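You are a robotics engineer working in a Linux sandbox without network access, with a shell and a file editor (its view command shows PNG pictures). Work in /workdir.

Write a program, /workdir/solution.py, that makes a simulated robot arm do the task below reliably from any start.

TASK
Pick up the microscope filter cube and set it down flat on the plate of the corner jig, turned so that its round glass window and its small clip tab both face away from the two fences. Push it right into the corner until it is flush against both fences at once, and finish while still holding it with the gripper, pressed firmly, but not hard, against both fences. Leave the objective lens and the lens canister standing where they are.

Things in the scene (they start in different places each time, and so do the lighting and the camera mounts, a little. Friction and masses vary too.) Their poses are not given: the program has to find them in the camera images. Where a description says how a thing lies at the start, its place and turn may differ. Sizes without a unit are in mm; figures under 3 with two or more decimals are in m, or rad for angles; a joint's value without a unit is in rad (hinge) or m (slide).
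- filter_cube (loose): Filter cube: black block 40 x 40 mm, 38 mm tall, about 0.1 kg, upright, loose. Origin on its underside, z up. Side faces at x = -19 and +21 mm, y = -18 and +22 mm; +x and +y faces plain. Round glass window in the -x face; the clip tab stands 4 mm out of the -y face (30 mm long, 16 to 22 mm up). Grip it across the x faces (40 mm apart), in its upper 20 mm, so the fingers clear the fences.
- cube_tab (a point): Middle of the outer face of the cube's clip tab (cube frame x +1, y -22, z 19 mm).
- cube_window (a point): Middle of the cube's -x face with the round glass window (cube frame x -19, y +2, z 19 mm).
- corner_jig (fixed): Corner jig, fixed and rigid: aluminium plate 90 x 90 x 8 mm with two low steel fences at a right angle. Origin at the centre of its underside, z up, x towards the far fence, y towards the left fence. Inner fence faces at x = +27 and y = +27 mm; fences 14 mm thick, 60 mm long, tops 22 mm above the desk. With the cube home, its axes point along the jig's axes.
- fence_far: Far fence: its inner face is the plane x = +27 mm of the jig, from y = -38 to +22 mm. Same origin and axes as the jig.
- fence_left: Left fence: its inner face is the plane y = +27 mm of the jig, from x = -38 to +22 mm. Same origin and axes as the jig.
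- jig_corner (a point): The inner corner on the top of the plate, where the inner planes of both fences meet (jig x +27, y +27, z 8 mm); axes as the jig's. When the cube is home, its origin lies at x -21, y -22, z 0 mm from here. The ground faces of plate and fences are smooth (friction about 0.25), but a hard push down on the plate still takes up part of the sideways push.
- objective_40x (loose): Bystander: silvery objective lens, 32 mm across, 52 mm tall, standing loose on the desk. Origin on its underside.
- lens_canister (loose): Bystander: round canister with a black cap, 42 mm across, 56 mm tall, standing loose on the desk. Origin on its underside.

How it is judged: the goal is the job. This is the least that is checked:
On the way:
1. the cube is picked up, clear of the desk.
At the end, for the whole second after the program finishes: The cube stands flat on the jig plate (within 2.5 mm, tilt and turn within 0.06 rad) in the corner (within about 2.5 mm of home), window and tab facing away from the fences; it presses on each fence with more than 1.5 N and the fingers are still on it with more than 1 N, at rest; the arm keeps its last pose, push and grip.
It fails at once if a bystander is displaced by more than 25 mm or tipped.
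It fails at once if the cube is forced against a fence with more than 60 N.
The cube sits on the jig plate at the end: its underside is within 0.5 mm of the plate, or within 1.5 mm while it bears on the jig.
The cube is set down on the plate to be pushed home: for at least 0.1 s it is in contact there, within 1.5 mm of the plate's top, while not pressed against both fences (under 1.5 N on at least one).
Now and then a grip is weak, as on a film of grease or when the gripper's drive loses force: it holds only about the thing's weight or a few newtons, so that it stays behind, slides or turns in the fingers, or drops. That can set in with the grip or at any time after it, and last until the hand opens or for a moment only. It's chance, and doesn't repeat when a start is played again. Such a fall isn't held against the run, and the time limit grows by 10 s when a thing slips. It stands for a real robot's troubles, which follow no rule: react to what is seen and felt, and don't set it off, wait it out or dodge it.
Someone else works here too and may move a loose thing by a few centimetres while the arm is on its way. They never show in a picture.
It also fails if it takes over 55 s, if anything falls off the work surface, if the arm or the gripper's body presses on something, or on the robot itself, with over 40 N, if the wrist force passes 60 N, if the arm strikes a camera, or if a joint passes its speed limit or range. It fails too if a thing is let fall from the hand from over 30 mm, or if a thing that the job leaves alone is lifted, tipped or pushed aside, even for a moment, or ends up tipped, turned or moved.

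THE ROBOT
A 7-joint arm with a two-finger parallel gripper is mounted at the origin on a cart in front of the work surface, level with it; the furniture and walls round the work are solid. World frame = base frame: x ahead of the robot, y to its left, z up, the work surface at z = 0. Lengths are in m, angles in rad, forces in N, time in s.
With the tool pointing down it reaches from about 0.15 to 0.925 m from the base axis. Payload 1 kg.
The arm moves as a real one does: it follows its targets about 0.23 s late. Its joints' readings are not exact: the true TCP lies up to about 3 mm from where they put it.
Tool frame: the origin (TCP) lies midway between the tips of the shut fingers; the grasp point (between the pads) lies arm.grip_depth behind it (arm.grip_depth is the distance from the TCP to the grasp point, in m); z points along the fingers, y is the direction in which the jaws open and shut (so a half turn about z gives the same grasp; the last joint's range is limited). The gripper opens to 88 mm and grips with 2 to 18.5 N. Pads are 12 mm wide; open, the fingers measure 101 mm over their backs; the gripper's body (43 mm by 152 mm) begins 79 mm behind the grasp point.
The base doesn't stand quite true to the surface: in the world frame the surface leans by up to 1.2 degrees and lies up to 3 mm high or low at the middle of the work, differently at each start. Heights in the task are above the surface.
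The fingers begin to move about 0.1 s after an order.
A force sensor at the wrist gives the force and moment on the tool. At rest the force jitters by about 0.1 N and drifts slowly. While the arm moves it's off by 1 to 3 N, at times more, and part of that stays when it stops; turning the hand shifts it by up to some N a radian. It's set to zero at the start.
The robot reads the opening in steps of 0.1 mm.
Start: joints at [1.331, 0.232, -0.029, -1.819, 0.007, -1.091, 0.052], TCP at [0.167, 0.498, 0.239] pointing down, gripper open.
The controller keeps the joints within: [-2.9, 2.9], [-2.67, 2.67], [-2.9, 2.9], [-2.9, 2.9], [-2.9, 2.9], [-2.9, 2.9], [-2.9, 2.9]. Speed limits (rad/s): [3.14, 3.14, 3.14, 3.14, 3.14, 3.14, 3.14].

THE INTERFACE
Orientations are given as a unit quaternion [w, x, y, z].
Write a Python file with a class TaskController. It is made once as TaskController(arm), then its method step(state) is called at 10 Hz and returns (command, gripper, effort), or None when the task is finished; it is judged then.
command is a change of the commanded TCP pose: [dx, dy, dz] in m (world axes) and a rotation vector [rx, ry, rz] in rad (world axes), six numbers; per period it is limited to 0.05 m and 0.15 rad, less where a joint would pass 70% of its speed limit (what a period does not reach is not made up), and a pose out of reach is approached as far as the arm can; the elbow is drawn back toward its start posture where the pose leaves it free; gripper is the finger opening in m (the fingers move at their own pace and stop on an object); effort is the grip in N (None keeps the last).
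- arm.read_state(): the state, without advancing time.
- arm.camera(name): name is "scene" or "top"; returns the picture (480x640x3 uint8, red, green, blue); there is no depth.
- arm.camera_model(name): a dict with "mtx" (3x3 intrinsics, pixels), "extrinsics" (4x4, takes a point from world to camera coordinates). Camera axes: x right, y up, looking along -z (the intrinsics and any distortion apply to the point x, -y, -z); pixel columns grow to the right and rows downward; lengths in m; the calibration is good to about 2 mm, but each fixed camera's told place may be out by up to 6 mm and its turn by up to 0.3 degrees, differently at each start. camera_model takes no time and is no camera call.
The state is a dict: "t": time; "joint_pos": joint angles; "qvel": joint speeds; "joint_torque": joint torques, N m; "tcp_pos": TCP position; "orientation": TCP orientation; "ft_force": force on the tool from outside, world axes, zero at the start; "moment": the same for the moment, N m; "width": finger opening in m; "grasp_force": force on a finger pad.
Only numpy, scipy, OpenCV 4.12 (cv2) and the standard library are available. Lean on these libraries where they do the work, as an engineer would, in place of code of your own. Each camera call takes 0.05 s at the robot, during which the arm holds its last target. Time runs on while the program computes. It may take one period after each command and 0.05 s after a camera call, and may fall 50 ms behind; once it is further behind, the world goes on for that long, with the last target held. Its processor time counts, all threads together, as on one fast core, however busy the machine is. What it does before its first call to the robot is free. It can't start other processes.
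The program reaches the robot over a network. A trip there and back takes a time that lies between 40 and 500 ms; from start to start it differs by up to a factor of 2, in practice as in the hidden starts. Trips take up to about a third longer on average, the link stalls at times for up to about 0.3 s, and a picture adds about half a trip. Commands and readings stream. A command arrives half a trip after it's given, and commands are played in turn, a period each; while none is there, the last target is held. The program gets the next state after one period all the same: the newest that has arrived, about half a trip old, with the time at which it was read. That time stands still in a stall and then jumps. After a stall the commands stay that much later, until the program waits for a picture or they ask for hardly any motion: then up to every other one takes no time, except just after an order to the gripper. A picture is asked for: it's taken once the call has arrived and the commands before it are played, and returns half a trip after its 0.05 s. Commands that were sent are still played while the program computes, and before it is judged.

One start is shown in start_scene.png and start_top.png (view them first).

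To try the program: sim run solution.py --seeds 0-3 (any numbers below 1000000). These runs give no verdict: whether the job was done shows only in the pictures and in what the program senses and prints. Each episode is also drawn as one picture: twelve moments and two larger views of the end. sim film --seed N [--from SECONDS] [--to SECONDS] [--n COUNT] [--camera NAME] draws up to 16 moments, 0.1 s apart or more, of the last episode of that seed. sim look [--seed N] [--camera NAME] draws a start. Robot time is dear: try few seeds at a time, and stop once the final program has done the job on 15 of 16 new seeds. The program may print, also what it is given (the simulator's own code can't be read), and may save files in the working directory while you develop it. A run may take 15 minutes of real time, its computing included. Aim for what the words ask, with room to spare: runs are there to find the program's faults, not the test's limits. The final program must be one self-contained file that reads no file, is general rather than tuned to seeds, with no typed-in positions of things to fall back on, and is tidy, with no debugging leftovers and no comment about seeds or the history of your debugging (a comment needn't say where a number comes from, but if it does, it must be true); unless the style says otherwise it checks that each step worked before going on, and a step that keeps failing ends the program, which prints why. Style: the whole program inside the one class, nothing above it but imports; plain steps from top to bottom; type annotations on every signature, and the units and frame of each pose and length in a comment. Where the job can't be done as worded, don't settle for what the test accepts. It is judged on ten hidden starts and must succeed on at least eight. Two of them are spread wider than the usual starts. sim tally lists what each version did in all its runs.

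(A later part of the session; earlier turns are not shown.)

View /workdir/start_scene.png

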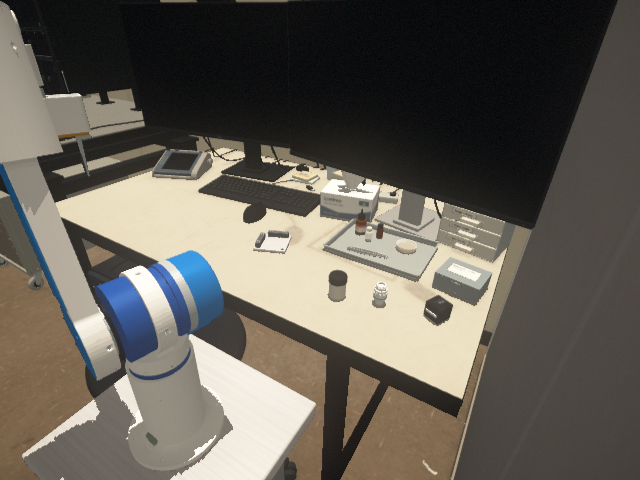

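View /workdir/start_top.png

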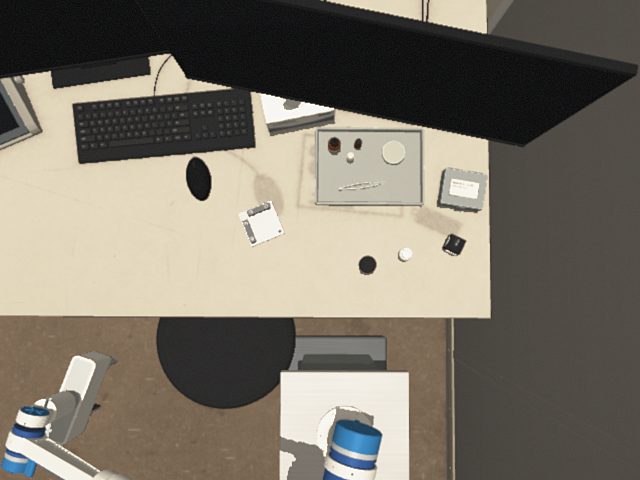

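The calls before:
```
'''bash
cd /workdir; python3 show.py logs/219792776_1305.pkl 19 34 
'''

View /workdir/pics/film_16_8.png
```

```text
_carry/_move           19.02   -7.1   -7.1   98.0 |   -0.9   -0.9  -40.9 |    2.5   -4.2   -1.0 |  -0.17  -0.04  -0.05 | 39.9 18.5
_carry/_move           19.12   -7.2   -7.3   92.5 |   -0.8   -0.7  -38.5 |    2.3   -4.5   -0.5 |  -0.18  -0.03  -0.03 | 39.9 18.5
_carry/_settle         19.23   -7.3   -7.5   83.4 |   -0.7   -0.5  -29.4 |    2.1   -4.0   -0.4 |  -0.16  -0.05  -0.05 | 39.9 18.5
_carry/_settle         19.32   -7.6   -7.9   72.7 |   -0.4   -0.1  -18.7 |    2.5   -4.2   -1.4 |  -0.16  -0.02  -0.04 | 39.9 18.5
_carry/_settle         19.43   -7.9   -8.3   63.6 |   -0.1    0.3   -9.6 |    2.3   -3.8   -1.4 |  -0.14  -0.01  -0.04 | 39.9 18.5
_carry/_settle         19.52   -8.0   -8.4   58.3 |   -0.0    0.4   -4.3 |    2.6   -4.2   -1.2 |  -0.17  -0.03  -0.04 | 39.9 18.5
_carry/_settle         19.62   -7.8   -8.3   55.7 |   -0.2    0.3   -1.7 |    2.4   -3.7   -1.1 |  -0.16  -0.02  -0.05 | 39.9 18.5
_set_down/_feel_down   19.73   -8.0   -8.4   53.9 |   -0.0    0.4    0.1 |    2.2   -4.0   -1.0 |  -0.16  -0.03  -0.05 | 39.9 18.5
_set_down/_feel_down   19.82   -8.0   -8.3   53.8 |   -0.0    0.3    0.2 |    2.2   -4.1   -1.0 |  -0.15  -0.03  -0.06 | 39.9 18.5
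_set_down/_feel_down   19.93   -7.9   -8.1   54.0 |   -0.1    0.1   -0.0 |    2.4   -4.0   -0.9 |  -0.19  -0.02  -0.05 | 39.9 18.5
_set_down/_feel_down   20.02   -7.9   -8.1   54.2 |   -0.1    0.1   -0.2 |    2.2   -4.0   -0.9 |  -0.17  -0.05  -0.03 | 39.9 18.5
_set_down/_feel_down   20.12   -7.9   -8.0   54.3 |   -0.1    0.0   -1.4 |   -0.0    0.0   -0.0 |  -0.17  -0.02  -0.03 | 39.9 18.5
_set_down/_feel_down   20.23   -7.9   -8.0   54.3 |   -0.1    0.0   -2.5 |   -0.0    0.1   -0.1 |  -0.16  -0.04  -0.06 | 39.9 18.5
_set_down/_feel_down   20.32   -7.9   -8.0   54.4 |   -0.1    0.0   -3.5 |    0.1    0.2   -0.1 |  -0.15  -0.04  -0.04 | 39.9 18.5
_set_down/_feel_down   20.43   -7.9   -8.0   54.2 |   -0.1   -0.0   -3.5 |    0.2   -0.0   -0.3 |  -0.18  -0.04  -0.03 | 39.9 18.5
_set_down/_feel_down   20.52   -7.9   -8.0   53.6 |   -0.1    0.0   -3.5 |    0.3    0.0   -0.0 |  -0.16  -0.04  -0.02 | 39.9 18.5
_set_down/_feel_down   20.62   -7.9   -8.0   52.6 |   -0.1    0.0   -3.5 |    0.2    0.2   -0.3 |  -0.15  -0.04  -0.04 | 39.9 18.5
_set_down/_feel_down   20.73   -7.9   -8.1   51.8 |   -0.1    0.1   -3.5 |   -0.0    0.2   -0.3 |  -0.15  -0.06  -0.04 | 39.9 18.5
_set_down/_feel_down   20.82   -7.9   -8.1   51.3 |   -0.1    0.1   -3.5 |    0.1   -0.1   -0.0 |  -0.16  -0.04  -0.04 | 39.9 18.5
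_set_down/_feel_down   20.93   -7.9   -8.0   50.7 |   -0.1    0.0   -3.5 |   -0.1    0.0   -0.3 |  -0.17  -0.02  -0.04 | 39.9 18.5
_set_down/_feel_down   21.03   -7.9   -8.0   49.9 |   -0.1    0.0   -3.5 |    0.1    0.1   -0.1 |  -0.17  -0.03  -0.05 | 39.9 18.5
_set_down/_feel_down   21.13   -7.9   -8.0   49.1 |   -0.1    0.0   -3.5 |    0.1    0.2   -0.2 |  -0.17  -0.05  -0.05 | 39.9 18.5
_set_down/_feel_down   21.23   -7.9   -8.0   48.5 |   -0.1    0.0   -3.5 |    0.4    0.0   -0.1 |  -0.17  -0.05  -0.06 | 39.9 18.5
_set_down/_feel_down   21.33   -7.9   -8.0   47.8 |   -0.1    0.0   -3.5 |    0.3    0.2   -0.0 |  -0.15  -0.03  -0.03 | 39.9 18.5
_set_down/_feel_down   21.43   -7.9   -8.0   47.1 |   -0.1    0.0   -3.5 |    0.2    0.4   -0.1 |  -0.15  -0.02  -0.04 | 39.9 18.5
_set_down/_feel_down   21.52   -7.9   -8.0   46.4 |   -0.1    0.0   -3.5 |   -0.1    0.4   -0.2 |  -0.16  -0.03  -0.04 | 39.9 18.5
_set_down/_feel_down   21.62   -7.9   -8.0   45.7 |   -0.1    0.0   -3.5 |    0.1    0.1   -0.3 |  -0.17  -0.02  -0.05 | 39.9 18.5
_set_down/_feel_down   21.73   -7.9   -8.0   45.0 |   -0.1    0.0   -3.5 |    0.1    0.3   -0.3 |  -0.16  -0.02  -0.04 | 39.9 18.5
_set_down/_feel_down   21.82   -7.9   -8.0   44.4 |   -0.1    0.0   -3.5 |    0.4    0.3   -0.2 |  -0.17  -0.03  -0.04 | 39.9 18.5
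_set_down/_feel_down   21.93   -7.9   -8.0   43.6 |   -0.1    0.0   -3.5 |    0.2    0.1    0.3 |  -0.16  -0.03  -0.05 | 39.9 18.5
_set_down/_feel_down   22.02   -7.9   -8.0   43.0 |   -0.1    0.0   -3.5 |    0.1    0.2   -0.1 |  -0.16  -0.03  -0.05 | 39.9 18.5
_set_down/_feel_down   22.12   -7.9   -8.0   42.3 |   -0.1    0.0   -3.5 |    0.1   -0.0   -0.0 |  -0.15  -0.02  -0.06 | 39.9 18.5
_set_down/_feel_down   22.23   -7.9   -8.0   41.6 |   -0.1    0.0   -3.5 |    0.0    0.1   -0.2 |  -0.16  -0.03  -0.04 | 39.9 18.5
_set_down/_feel_down   22.32   -7.9   -8.0   41.0 |   -0.1   -0.0   -3.5 |    0.1    0.2   -0.2 |  -0.15  -0.03  -0.05 | 39.9 18.5
_set_down/_feel_down   22.43   -7.9   -8.0   40.3 |   -0.1   -0.0   -3.5 |    0.1    0.4    0.0 |  -0.16  -0.03  -0.06 | 39.9 18.5
_set_down/_feel_down   22.52   -7.9   -8.0   39.8 |   -0.1   -0.0   -3.5 |    0.1    0.2   -0.2 |  -0.16  -0.03  -0.05 | 39.9 18.5
_set_down/_feel_down   22.63   -7.8   -7.9   39.2 |   -0.2   -0.1   -3.5 |    0.1   -0.0   -0.3 |  -0.17  -0.03  -0.04 | 39.9 18.5
_set_down/_feel_down   22.73   -7.8   -7.9   38.7 |   -0.2   -0.1   -3.5 |    0.1   -0.1   -0.3 |  -0.17  -0.03  -0.03 | 39.9 18.5
_set_down/_feel_down   22.82   -7.8   -7.9   38.2 |   -0.2   -0.1   -3.5 |    0.0    0.6   -0.4 |  -0.15  -0.03  -0.04 | 39.9 18.5
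_set_down/_feel_down   22.93   -7.8   -7.8   37.7 |   -0.2   -0.2   -3.5 |    0.1    0.3    0.1 |  -0.16  -0.03  -0.04 | 39.9 18.5
_set_down/_feel_down   23.02   -7.7   -7.8   37.1 |   -0.3   -0.2   -3.5 |    0.0    0.1   -0.0 |  -0.17  -0.02  -0.06 | 39.9 18.5
_set_down/_feel_down   23.12   -7.8   -7.9   36.3 |   -0.2   -0.1   -3.5 |    0.0   -0.1    0.2 |  -0.18  -0.02  -0.06 | 39.9 18.5
_set_down/_feel_down   23.23   -7.9   -8.0   35.5 |   -0.1   -0.0   -3.5 |   -0.0    0.0    0.1 |  -0.15  -0.03  -0.04 | 39.9 18.5
_set_down/_feel_down   23.32   -7.9   -8.0   35.0 |   -0.1   -0.0   -3.5 |   -0.1    0.1   -0.2 |  -0.18  -0.04  -0.06 | 39.9 18.5
_set_down/_feel_down   23.43   -7.9   -8.0   34.3 |   -0.1   -0.0   -3.5 |    0.2    0.2   -0.0 |  -0.16  -0.02  -0.04 | 39.9 18.5
_set_down/_feel_down   23.52   -7.9   -8.0   33.6 |   -0.1   -0.0   -3.5 |   -0.0    0.2   -0.1 |  -0.19  -0.03  -0.05 | 39.9 18.5
_set_down/_feel_down   23.62   -7.9   -8.0   32.9 |   -0.1    0.0   -3.5 |    0.3   -0.1   -0.3 |  -0.17  -0.03  -0.05 | 39.9 18.5
_set_down/_feel_down   23.73   -7.9   -8.0   32.2 |   -0.1    0.0   -3.5 |    0.1   -0.1   -0.0 |  -0.17  -0.04  -0.03 | 39.9 18.5
_set_down/_feel_down   23.82   -7.9   -8.0   31.6 |   -0.1    0.0   -3.5 |    0.3    0.1    1.0 |  -0.16  -0.04  -0.04 | 39.9 18.5
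_set_down/_feel_down   23.93   -7.5   -7.8   31.5 |   -0.5   -0.2   -1.0 |   -0.2   -0.5    2.9 |  -0.19   0.09  -0.03 | 39.9 18.5
_set_down/_press       24.02   -7.1   -7.6   31.4 |   -0.9   -0.5   -0.9 |   -0.7   -0.5    5.6 |  -0.19   0.20  -0.02 | 39.9 18.5
_set_down/_press       24.12   -6.7   -7.3   31.3 |   -1.3   -0.7   -0.7 |   -0.8   -1.0    8.6 |  -0.19   0.31  -0.02 | 39.9 18.5
_set_down/_press       24.23   -6.5   -7.2   31.0 |   -1.5   -0.8   -0.4 |   -0.6   -0.6    8.5 |  -0.27   0.24  -0.03 | 40.0 6.0
_set_down/_press       24.32   -6.5   -7.2   31.0 |   -1.5   -0.8   -0.3 |   -0.7   -0.7    9.5 |  -0.29   0.26  -0.04 | 40.0 6.0
_set_down/_press       24.43   -6.5   -7.2   31.0 |   -1.4   -0.8   -0.2 |   -0.3   -0.6    8.0 |  -0.24   0.16  -0.06 | 40.0 6.0
_set_down/_press       24.52   -6.5   -7.2   31.1 |   -1.4   -0.8   -0.2 |   -0.1   -0.4    7.0 |  -0.20   0.11  -0.04 | 40.0 6.0
_set_down/_press       24.62   -6.5   -7.2   31.1 |   -1.3   -0.7   -0.1 |    0.3   -0.3    6.5 |  -0.18   0.07  -0.05 | 40.0 6.0
_set_down/_press       24.73   -6.5   -7.2   31.1 |   -1.3   -0.7   -0.1 |   -0.2   -0.2    5.9 |  -0.17   0.03  -0.06 | 40.0 6.0
_set_down/_press       24.82   -6.5   -7.2   31.1 |   -1.3   -0.7   -0.1 |    0.4    0.0    5.5 |  -0.14  -0.01  -0.07 | 40.0 6.0
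_set_down/_wait_for    24.93   -6.6   -7.2   31.1 |   -1.2   -0.7   -0.1 |    0.9    0.4    4.5 |  -0.05  -0.13  -0.03 | 40.0 6.0
_set_down/_wait_for    25.02   -7.0   -7.5   31.1 |   -0.7   -0.4   -0.1 |    1.1    0.4    4.0 |  -0.06  -0.18  -0.05 | 40.0 6.0
_push_home             25.12   -7.4   -7.7   31.1 |    0.3    0.5   -0.1 |    0.9    0.3    3.7 |  -0.03  -0.21  -0.06 | 39.9 18.5
_push_home             25.23   -7.6   -7.8   31.1 |    1.3    1.3   -0.1 |    0.9    0.4    3.4 |  -0.03  -0.20  -0.06 | 39.9 18.5
_push_home             25.32   -7.8   -7.9   31.1 |    2.1    2.1   -0.1 |    0.5    0.5    3.2 |  -0.04  -0.21  -0.05 | 39.9 18.5
_push_home             25.43   -7.8   -8.0   31.1 |    2.9    2.8   -0.2 |    0.5    0.3    3.4 |  -0.04  -0.16  -0.03 | 39.9 18.5
_push_home             25.52   -7.8   -8.0   31.1 |    3.6    3.5   -0.1 |    0.5    0.4    4.3 |  -0.01  -0.18  -0.04 | 39.9 18.5
_push_home             25.62   -7.8   -7.9   31.2 |    4.2    4.2   -0.3 |    0.1   -0.3    2.3 |  -0.15  -0.06  -0.04 | 39.9 18.5
_push_home             25.73   -7.4   -7.5   31.2 |    4.5    4.4   -0.4 |   -0.4   -0.4    1.9 |  -0.19  -0.01  -0.05 | 39.9 18.5
_push_home             25.83   -6.1   -6.2   31.2 |    4.0    3.9   -0.5 |    0.1   -0.3    1.5 |  -0.17   0.01  -0.04 | 39.9 18.5
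_push_home             25.93   -5.2   -5.3   31.2 |    3.7    3.7   -0.5 |   -0.1   -0.3    1.5 |  -0.18  -0.00  -0.03 | 39.9 18.5
_push_home             26.02   -4.2   -4.4   31.2 |    3.5    3.5   -0.6 |   -0.4   -0.2    1.5 |  -0.16  -0.01  -0.02 | 39.9 18.5
_push_home             26.13   -3.3   -3.5   31.2 |    3.2    3.3   -0.7 |   -0.1   -0.3    1.3 |  -0.20  -0.02  -0.05 | 39.9 18.5
_push_home             26.23   -2.5   -2.8   31.2 |    3.2    3.3   -0.7 |   -0.3   -0.3    1.6 |  -0.16   0.00  -0.05 | 39.9 18.5
_push_home             26.32   -1.7   -2.1   31.2 |    3.1    3.2   -0.8 |   -0.4   -0.5    1.7 |  -0.19  -0.00  -0.02 | 39.9 18.5
_push_home             26.43   -1.0   -1.3   31.2 |    3.0    3.2   -0.8 |   -0.2   -0.6    1.9 |  -0.22   0.02  -0.05 | 39.9 18.5
_push_home             26.53   -0.3   -1.0   31.2 |    3.1    3.6   -0.8 |   -1.0   -1.6    3.9 |  -0.40   0.12   0.01 | 39.9 18.5
_push_home             26.63    0.5   -1.0   31.2 |    3.0    4.3   -0.8 |   -1.6   -2.7    5.1 |  -0.60   0.21   0.05 | 39.9 18.5
_push_home             26.73    1.3   -1.0   31.1 |    2.8    4.2   -0.7 |   -2.0   -4.2    6.8 |  -0.80   0.30   0.06 | 39.9 18.5
_push_home             26.82    2.1   -0.9   31.1 |    2.8    4.2   -0.6 |   -2.3   -5.0    7.6 |  -0.93   0.34   0.08 | 39.9 18.5
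_push_home             26.92    2.8   -0.9   31.2 |    2.7    4.2   -0.5 |   -2.5   -5.3    8.1 |  -1.05   0.37   0.09 | 39.9 18.5
_push_home             26.92    2.8   -0.9   31.2 |    2.7    4.2   -0.5 |   -2.5   -5.3    8.1 |  -1.05   0.37   0.09 | 39.9 18.5
_push_home             26.92    2.8   -0.9   31.2 |    2.7    4.2   -0.5 |   -2.5   -5.3    8.1 |  -1.05   0.37   0.09 | 39.9 18.5
_push_home/_press      27.23    3.6   -0.9   31.2 |    2.3    4.4   -0.2 |   -5.3   -6.7   11.0 |  -1.30   0.84   0.14 | 39.9 18.5
_push_home/_press      27.32    3.6   -0.9   31.2 |    2.6    4.6    0.0 |   -5.5   -6.6   11.5 |  -1.34   0.91   0.14 | 39.9 18.5
_push_home/_press      27.43    3.6   -0.9   31.2 |    2.9    4.7    0.3 |   -6.0   -6.9   11.6 |  -1.37   1.00   0.13 | 39.9 18.5
_push_home/_press      27.52    3.6   -0.9   31.2 |    3.1    4.9    0.6 |   -6.3   -7.0   11.9 |  -1.37   1.02   0.10 | 39.9 18.5
_push_home/_press      27.62    3.6   -0.9   31.2 |    3.4    5.0    0.8 |   -6.3   -7.2   12.1 |  -1.39   1.06   0.10 | 39.9 18.5
_push_home/_press      27.73    3.6   -0.9   31.2 |    3.6    5.2    1.0 |   -6.5   -7.1   11.2 |  -1.40   1.08   0.13 | 39.9 18.5
_push_home/_press      27.82    3.7   -0.9   31.3 |    3.7    5.3    1.2 |   -6.5   -7.2   10.5 |  -1.40   1.08   0.12 | 39.9 18.5
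_push_home/_press      27.93    3.7   -0.8   31.3 |    3.9    5.4    1.4 |   -6.8   -7.4   10.6 |  -1.42   1.14   0.12 | 39.9 18.5
_push_home/_press      28.02    3.7   -0.8   31.3 |    4.0    5.4    1.6 |   -6.8   -7.3   10.0 |  -1.42   1.14   0.15 | 39.9 18.5
_push_home/_press      28.12    3.7   -0.8   31.4 |    4.2    5.5    1.7 |   -6.8   -7.1    9.5 |  -1.44   1.15   0.14 | 39.9 18.5
_push_home/_press      28.23    3.7   -0.8   31.4 |    4.3    5.6    1.8 |   -6.9   -7.3    9.2 |  -1.44   1.15   0.14 | 39.9 18.5
_push_home/_press      28.32    3.7   -0.8   31.4 |    4.4    5.6    1.9 |   -6.8   -7.4    8.5 |  -1.45   1.15   0.17 | 39.9 18.5
_push_home/_press      28.42    3.7   -0.7   31.4 |    4.4    5.6    2.0 |   -7.2   -7.3    8.3 |  -1.47   1.17   0.16 | 39.9 18.5
_push_home/_press      28.42    3.7   -0.7   31.4 |    4.4    5.6    2.0 |   -7.2   -7.3    8.3 |  -1.47   1.17   0.16 | 39.9 18.5
_push_home/_press      28.42    3.7   -0.7   31.4 |    4.4    5.6    2.0 |   -7.2   -7.3    8.3 |  -1.47   1.17   0.16 | 39.9 18.5
_push_home/_press      28.73    3.8   -0.7   31.5 |    4.5    5.6    2.0 |   -6.9   -7.2    7.3 |  -1.46   1.18   0.20 | 39.9 18.5
_push_home/_press      28.82    3.8   -0.7   31.5 |    4.5    5.7    2.1 |   -7.1   -7.3    6.9 |  -1.46   1.17   0.18 | 39.9 18.5
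_push_home/_press      28.93    3.8   -0.7   31.5 |    4.6    5.7    2.1 |   -6.8   -7.4    7.2 |  -1.46   1.19   0.18 | 39.9 18.5
_push_home/_press      29.02    3.8   -0.7   31.5 |    4.6    5.7    2.2 |   -7.1   -7.2    7.4 |  -1.50   1.19   0.19 | 39.9 18.5
_push_home/_press      29.12    3.8   -0.7   31.5 |    4.7    5.7    2.3 |   -7.1   -7.3    7.6 |  -1.48   1.21   0.19 | 39.9 18.5
_push_home/_press      29.23    3.8   -0.7   31.5 |    4.7    5.7    2.3 |   -7.3   -7.7    7.4 |  -1.50   1.22   0.17 | 39.9 18.5
_push_home/_press      29.32    3.8   -0.7   31.5 |    4.8    5.7    2.4 |   -7.1   -7.5    7.7 |  -1.49   1.23   0.18 | 39.9 18.5
_push_home/_press      29.43    3.8   -0.7   31.5 |    4.8    5.8    2.5 |   -7.3   -7.4    7.5 |  -1.49   1.25   0.16 | 39.9 18.5
_push_home/_press      29.52    3.8   -0.7   31.5 |    4.8    5.8    2.6 |   -7.3   -7.4    7.4 |  -1.51   1.24   0.19 | 39.9 18.5
_push_home/_press      29.62    3.8   -0.7   31.5 |    4.9    5.8    2.6 |   -7.3   -7.3    7.3 |  -1.51   1.26   0.16 | 39.9 18.5
_push_home/_press      29.73    3.8   -0.7   31.5 |    4.9    5.8    2.7 |   -7.3   -7.4    7.5 |  -1.51   1.25   0.17 | 39.9 18.5
_push_home/_press      29.83    3.8   -0.7   31.5 |    4.9    5.8    2.7 |   -7.4   -7.5    7.3 |  -1.51   1.26   0.18 | 39.9 18.5
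_push_home/_press      29.93    3.8   -0.7   31.5 |    5.0    5.9    2.8 |   -7.3   -7.4    7.2 |  -1.50   1.26   0.18 | 39.9 18.5
_push_home/_press      30.02    3.8   -0.7   31.5 |    5.0    5.9    2.9 |   -7.5   -7.3    7.4 |  -1.50   1.27   0.18 | 39.9 18.5
_push_home/_press      30.12    3.8   -0.7   31.6 |    5.0    5.9    2.9 |   -7.4   -7.3    7.3 |  -1.50   1.27   0.19 | 39.9 18.5
_push_home/_press      30.15    3.8   -0.7   31.6 |    5.0    5.9    3.0 |   -7.4   -7.6    7.3 |  -1.49   1.26   0.17 | 39.9 18.5
_push_home/_press      30.15    3.8   -0.7   31.6 |    5.0    5.9    3.0 |   -7.4   -7.6    7.3 |  -1.49   1.26   0.17 | 39.9 18.5
_push_home/_press      30.43    3.8   -0.7   31.6 |    5.0    5.9    3.0 |   -7.4   -7.3    7.1 |  -1.51   1.27   0.20 | 39.9 18.5
_push_home/_press      30.53    3.8   -0.7   31.6 |    5.1    5.9    3.1 |   -7.3   -7.4    7.3 |  -1.51   1.28   0.18 | 39.9 18.5
_push_home/_press      30.62    3.8   -0.7   31.6 |    5.1    5.9    3.1 |   -7.4   -7.6    7.2 |  -1.50   1.25   0.19 | 39.9 18.5
_push_home/_press      30.73    3.8   -0.7   31.6 |    5.1    5.9    3.2 |   -7.3   -7.5    7.3 |  -1.52   1.26   0.19 | 39.9 18.5
_push_home/_press      30.82    3.8   -0.7   31.6 |    5.1    6.0    3.3 |   -7.2   -7.5    7.3 |  -1.51   1.27   0.19 | 39.9 18.5
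_push_home/_press      30.93    3.8   -0.7   31.6 |    5.2    6.0    3.3 |   -7.4   -7.5    7.4 |  -1.50   1.26   0.18 | 39.9 18.5
_push_home/_press      31.02    3.8   -0.7   31.6 |    5.2    6.0    3.4 |   -7.3   -7.4    7.1 |  -1.49   1.26   0.20 | 39.9 18.5
_push_home/_press      31.12    3.8   -0.7   31.6 |    5.2    6.0    3.4 |   -7.4   -7.5    7.3 |  -1.50   1.28   0.20 | 39.9 18.5
_push_home/_press      31.23    3.8   -0.7   31.6 |    5.2    6.0    3.5 |   -7.3   -7.4    7.3 |  -1.48   1.27   0.18 | 39.9 18.5
_push_home/_press      31.32    3.8   -0.7   31.6 |    5.3    6.0    3.6 |   -7.4   -7.4    7.0 |  -1.49   1.26   0.19 | 39.9 18.5
_push_home/_press      31.43    3.8   -0.7   31.6 |    5.3    6.0    3.6 |   -7.2   -7.5    6.9 |  -1.47   1.27   0.18 | 39.9 18.5
_push_home/_press      31.52    3.8   -0.7   31.6 |    5.3    6.0    3.6 |   -7.2   -7.4    6.7 |  -1.49   1.26   0.19 | 39.9 18.5
_push_home/_press      31.62    3.8   -0.7   31.6 |    5.3    6.0    3.7 |   -7.4   -7.3    6.9 |  -1.50   1.27   0.19 | 39.9 18.5
_push_home/_press      31.73    3.8   -0.7   31.6 |    5.3    6.0    3.7 |   -7.2   -7.4    6.6 |  -1.49   1.27   0.20 | 39.9 18.5
_push_home/_press      31.82    3.8   -0.7   31.6 |    5.4    6.1    3.8 |   -7.1   -7.1    6.6 |  -1.49   1.25   0.19 | 39.9 18.5
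_push_home/_press      31.93    3.8   -0.7   31.6 |    5.4    6.1    3.8 |   -7.4   -7.2    6.3 |  -1.47   1.25   0.20 | 39.9 18.5
_push_home/_press      32.03    3.8   -0.7   31.6 |    5.4    6.1    3.9 |   -7.1   -7.3    6.6 |  -1.49   1.24   0.20 | 39.9 18.5
_push_home/_press      32.13    3.8   -0.7   31.6 |    5.4    6.1    3.9 |   -7.2   -7.2    6.5 |  -1.48   1.24   0.20 | 39.9 18.5
_push_home/_press      32.23    3.8   -0.7   31.6 |    5.4    6.1    3.9 |   -7.1   -7.1    6.3 |  -1.47   1.25   0.19 | 39.9 18.5
_push_home/_press      32.33    3.8   -0.6   31.6 |    5.4    6.1    4.0 |   -7.2   -7.2    6.4 |  -1.47   1.23   0.21 | 39.9 18.5
_push_home/_press      32.42    3.8   -0.6   31.6 |    5.5    6.1    4.0 |   -7.0   -7.1    6.3 |  -1.46   1.26   0.20 | 39.9 18.5
_push_home/_press      32.52    3.8   -0.6   31.6 |    5.5    6.2    4.0 |   -7.0   -7.1    6.2 |  -1.46   1.25   0.21 | 39.9 18.5
_push_home/_press      32.62    3.8   -0.6   31.6 |    5.5    6.2    4.1 |   -7.2   -7.2    5.9 |  -1.48   1.24   0.19 | 39.9 18.5
_push_home/_press      32.73    3.8   -0.6   31.6 |    5.5    6.2    4.1 |   -7.1   -7.2    6.2 |  -1.47   1.25   0.19 | 39.9 18.5
                       32.83    3.8   -0.6   31.7 |    5.5    6.2    4.1 |   -7.0   -7.3    6.0 |  -1.48   1.24   0.20 | 39.9 18.5
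```

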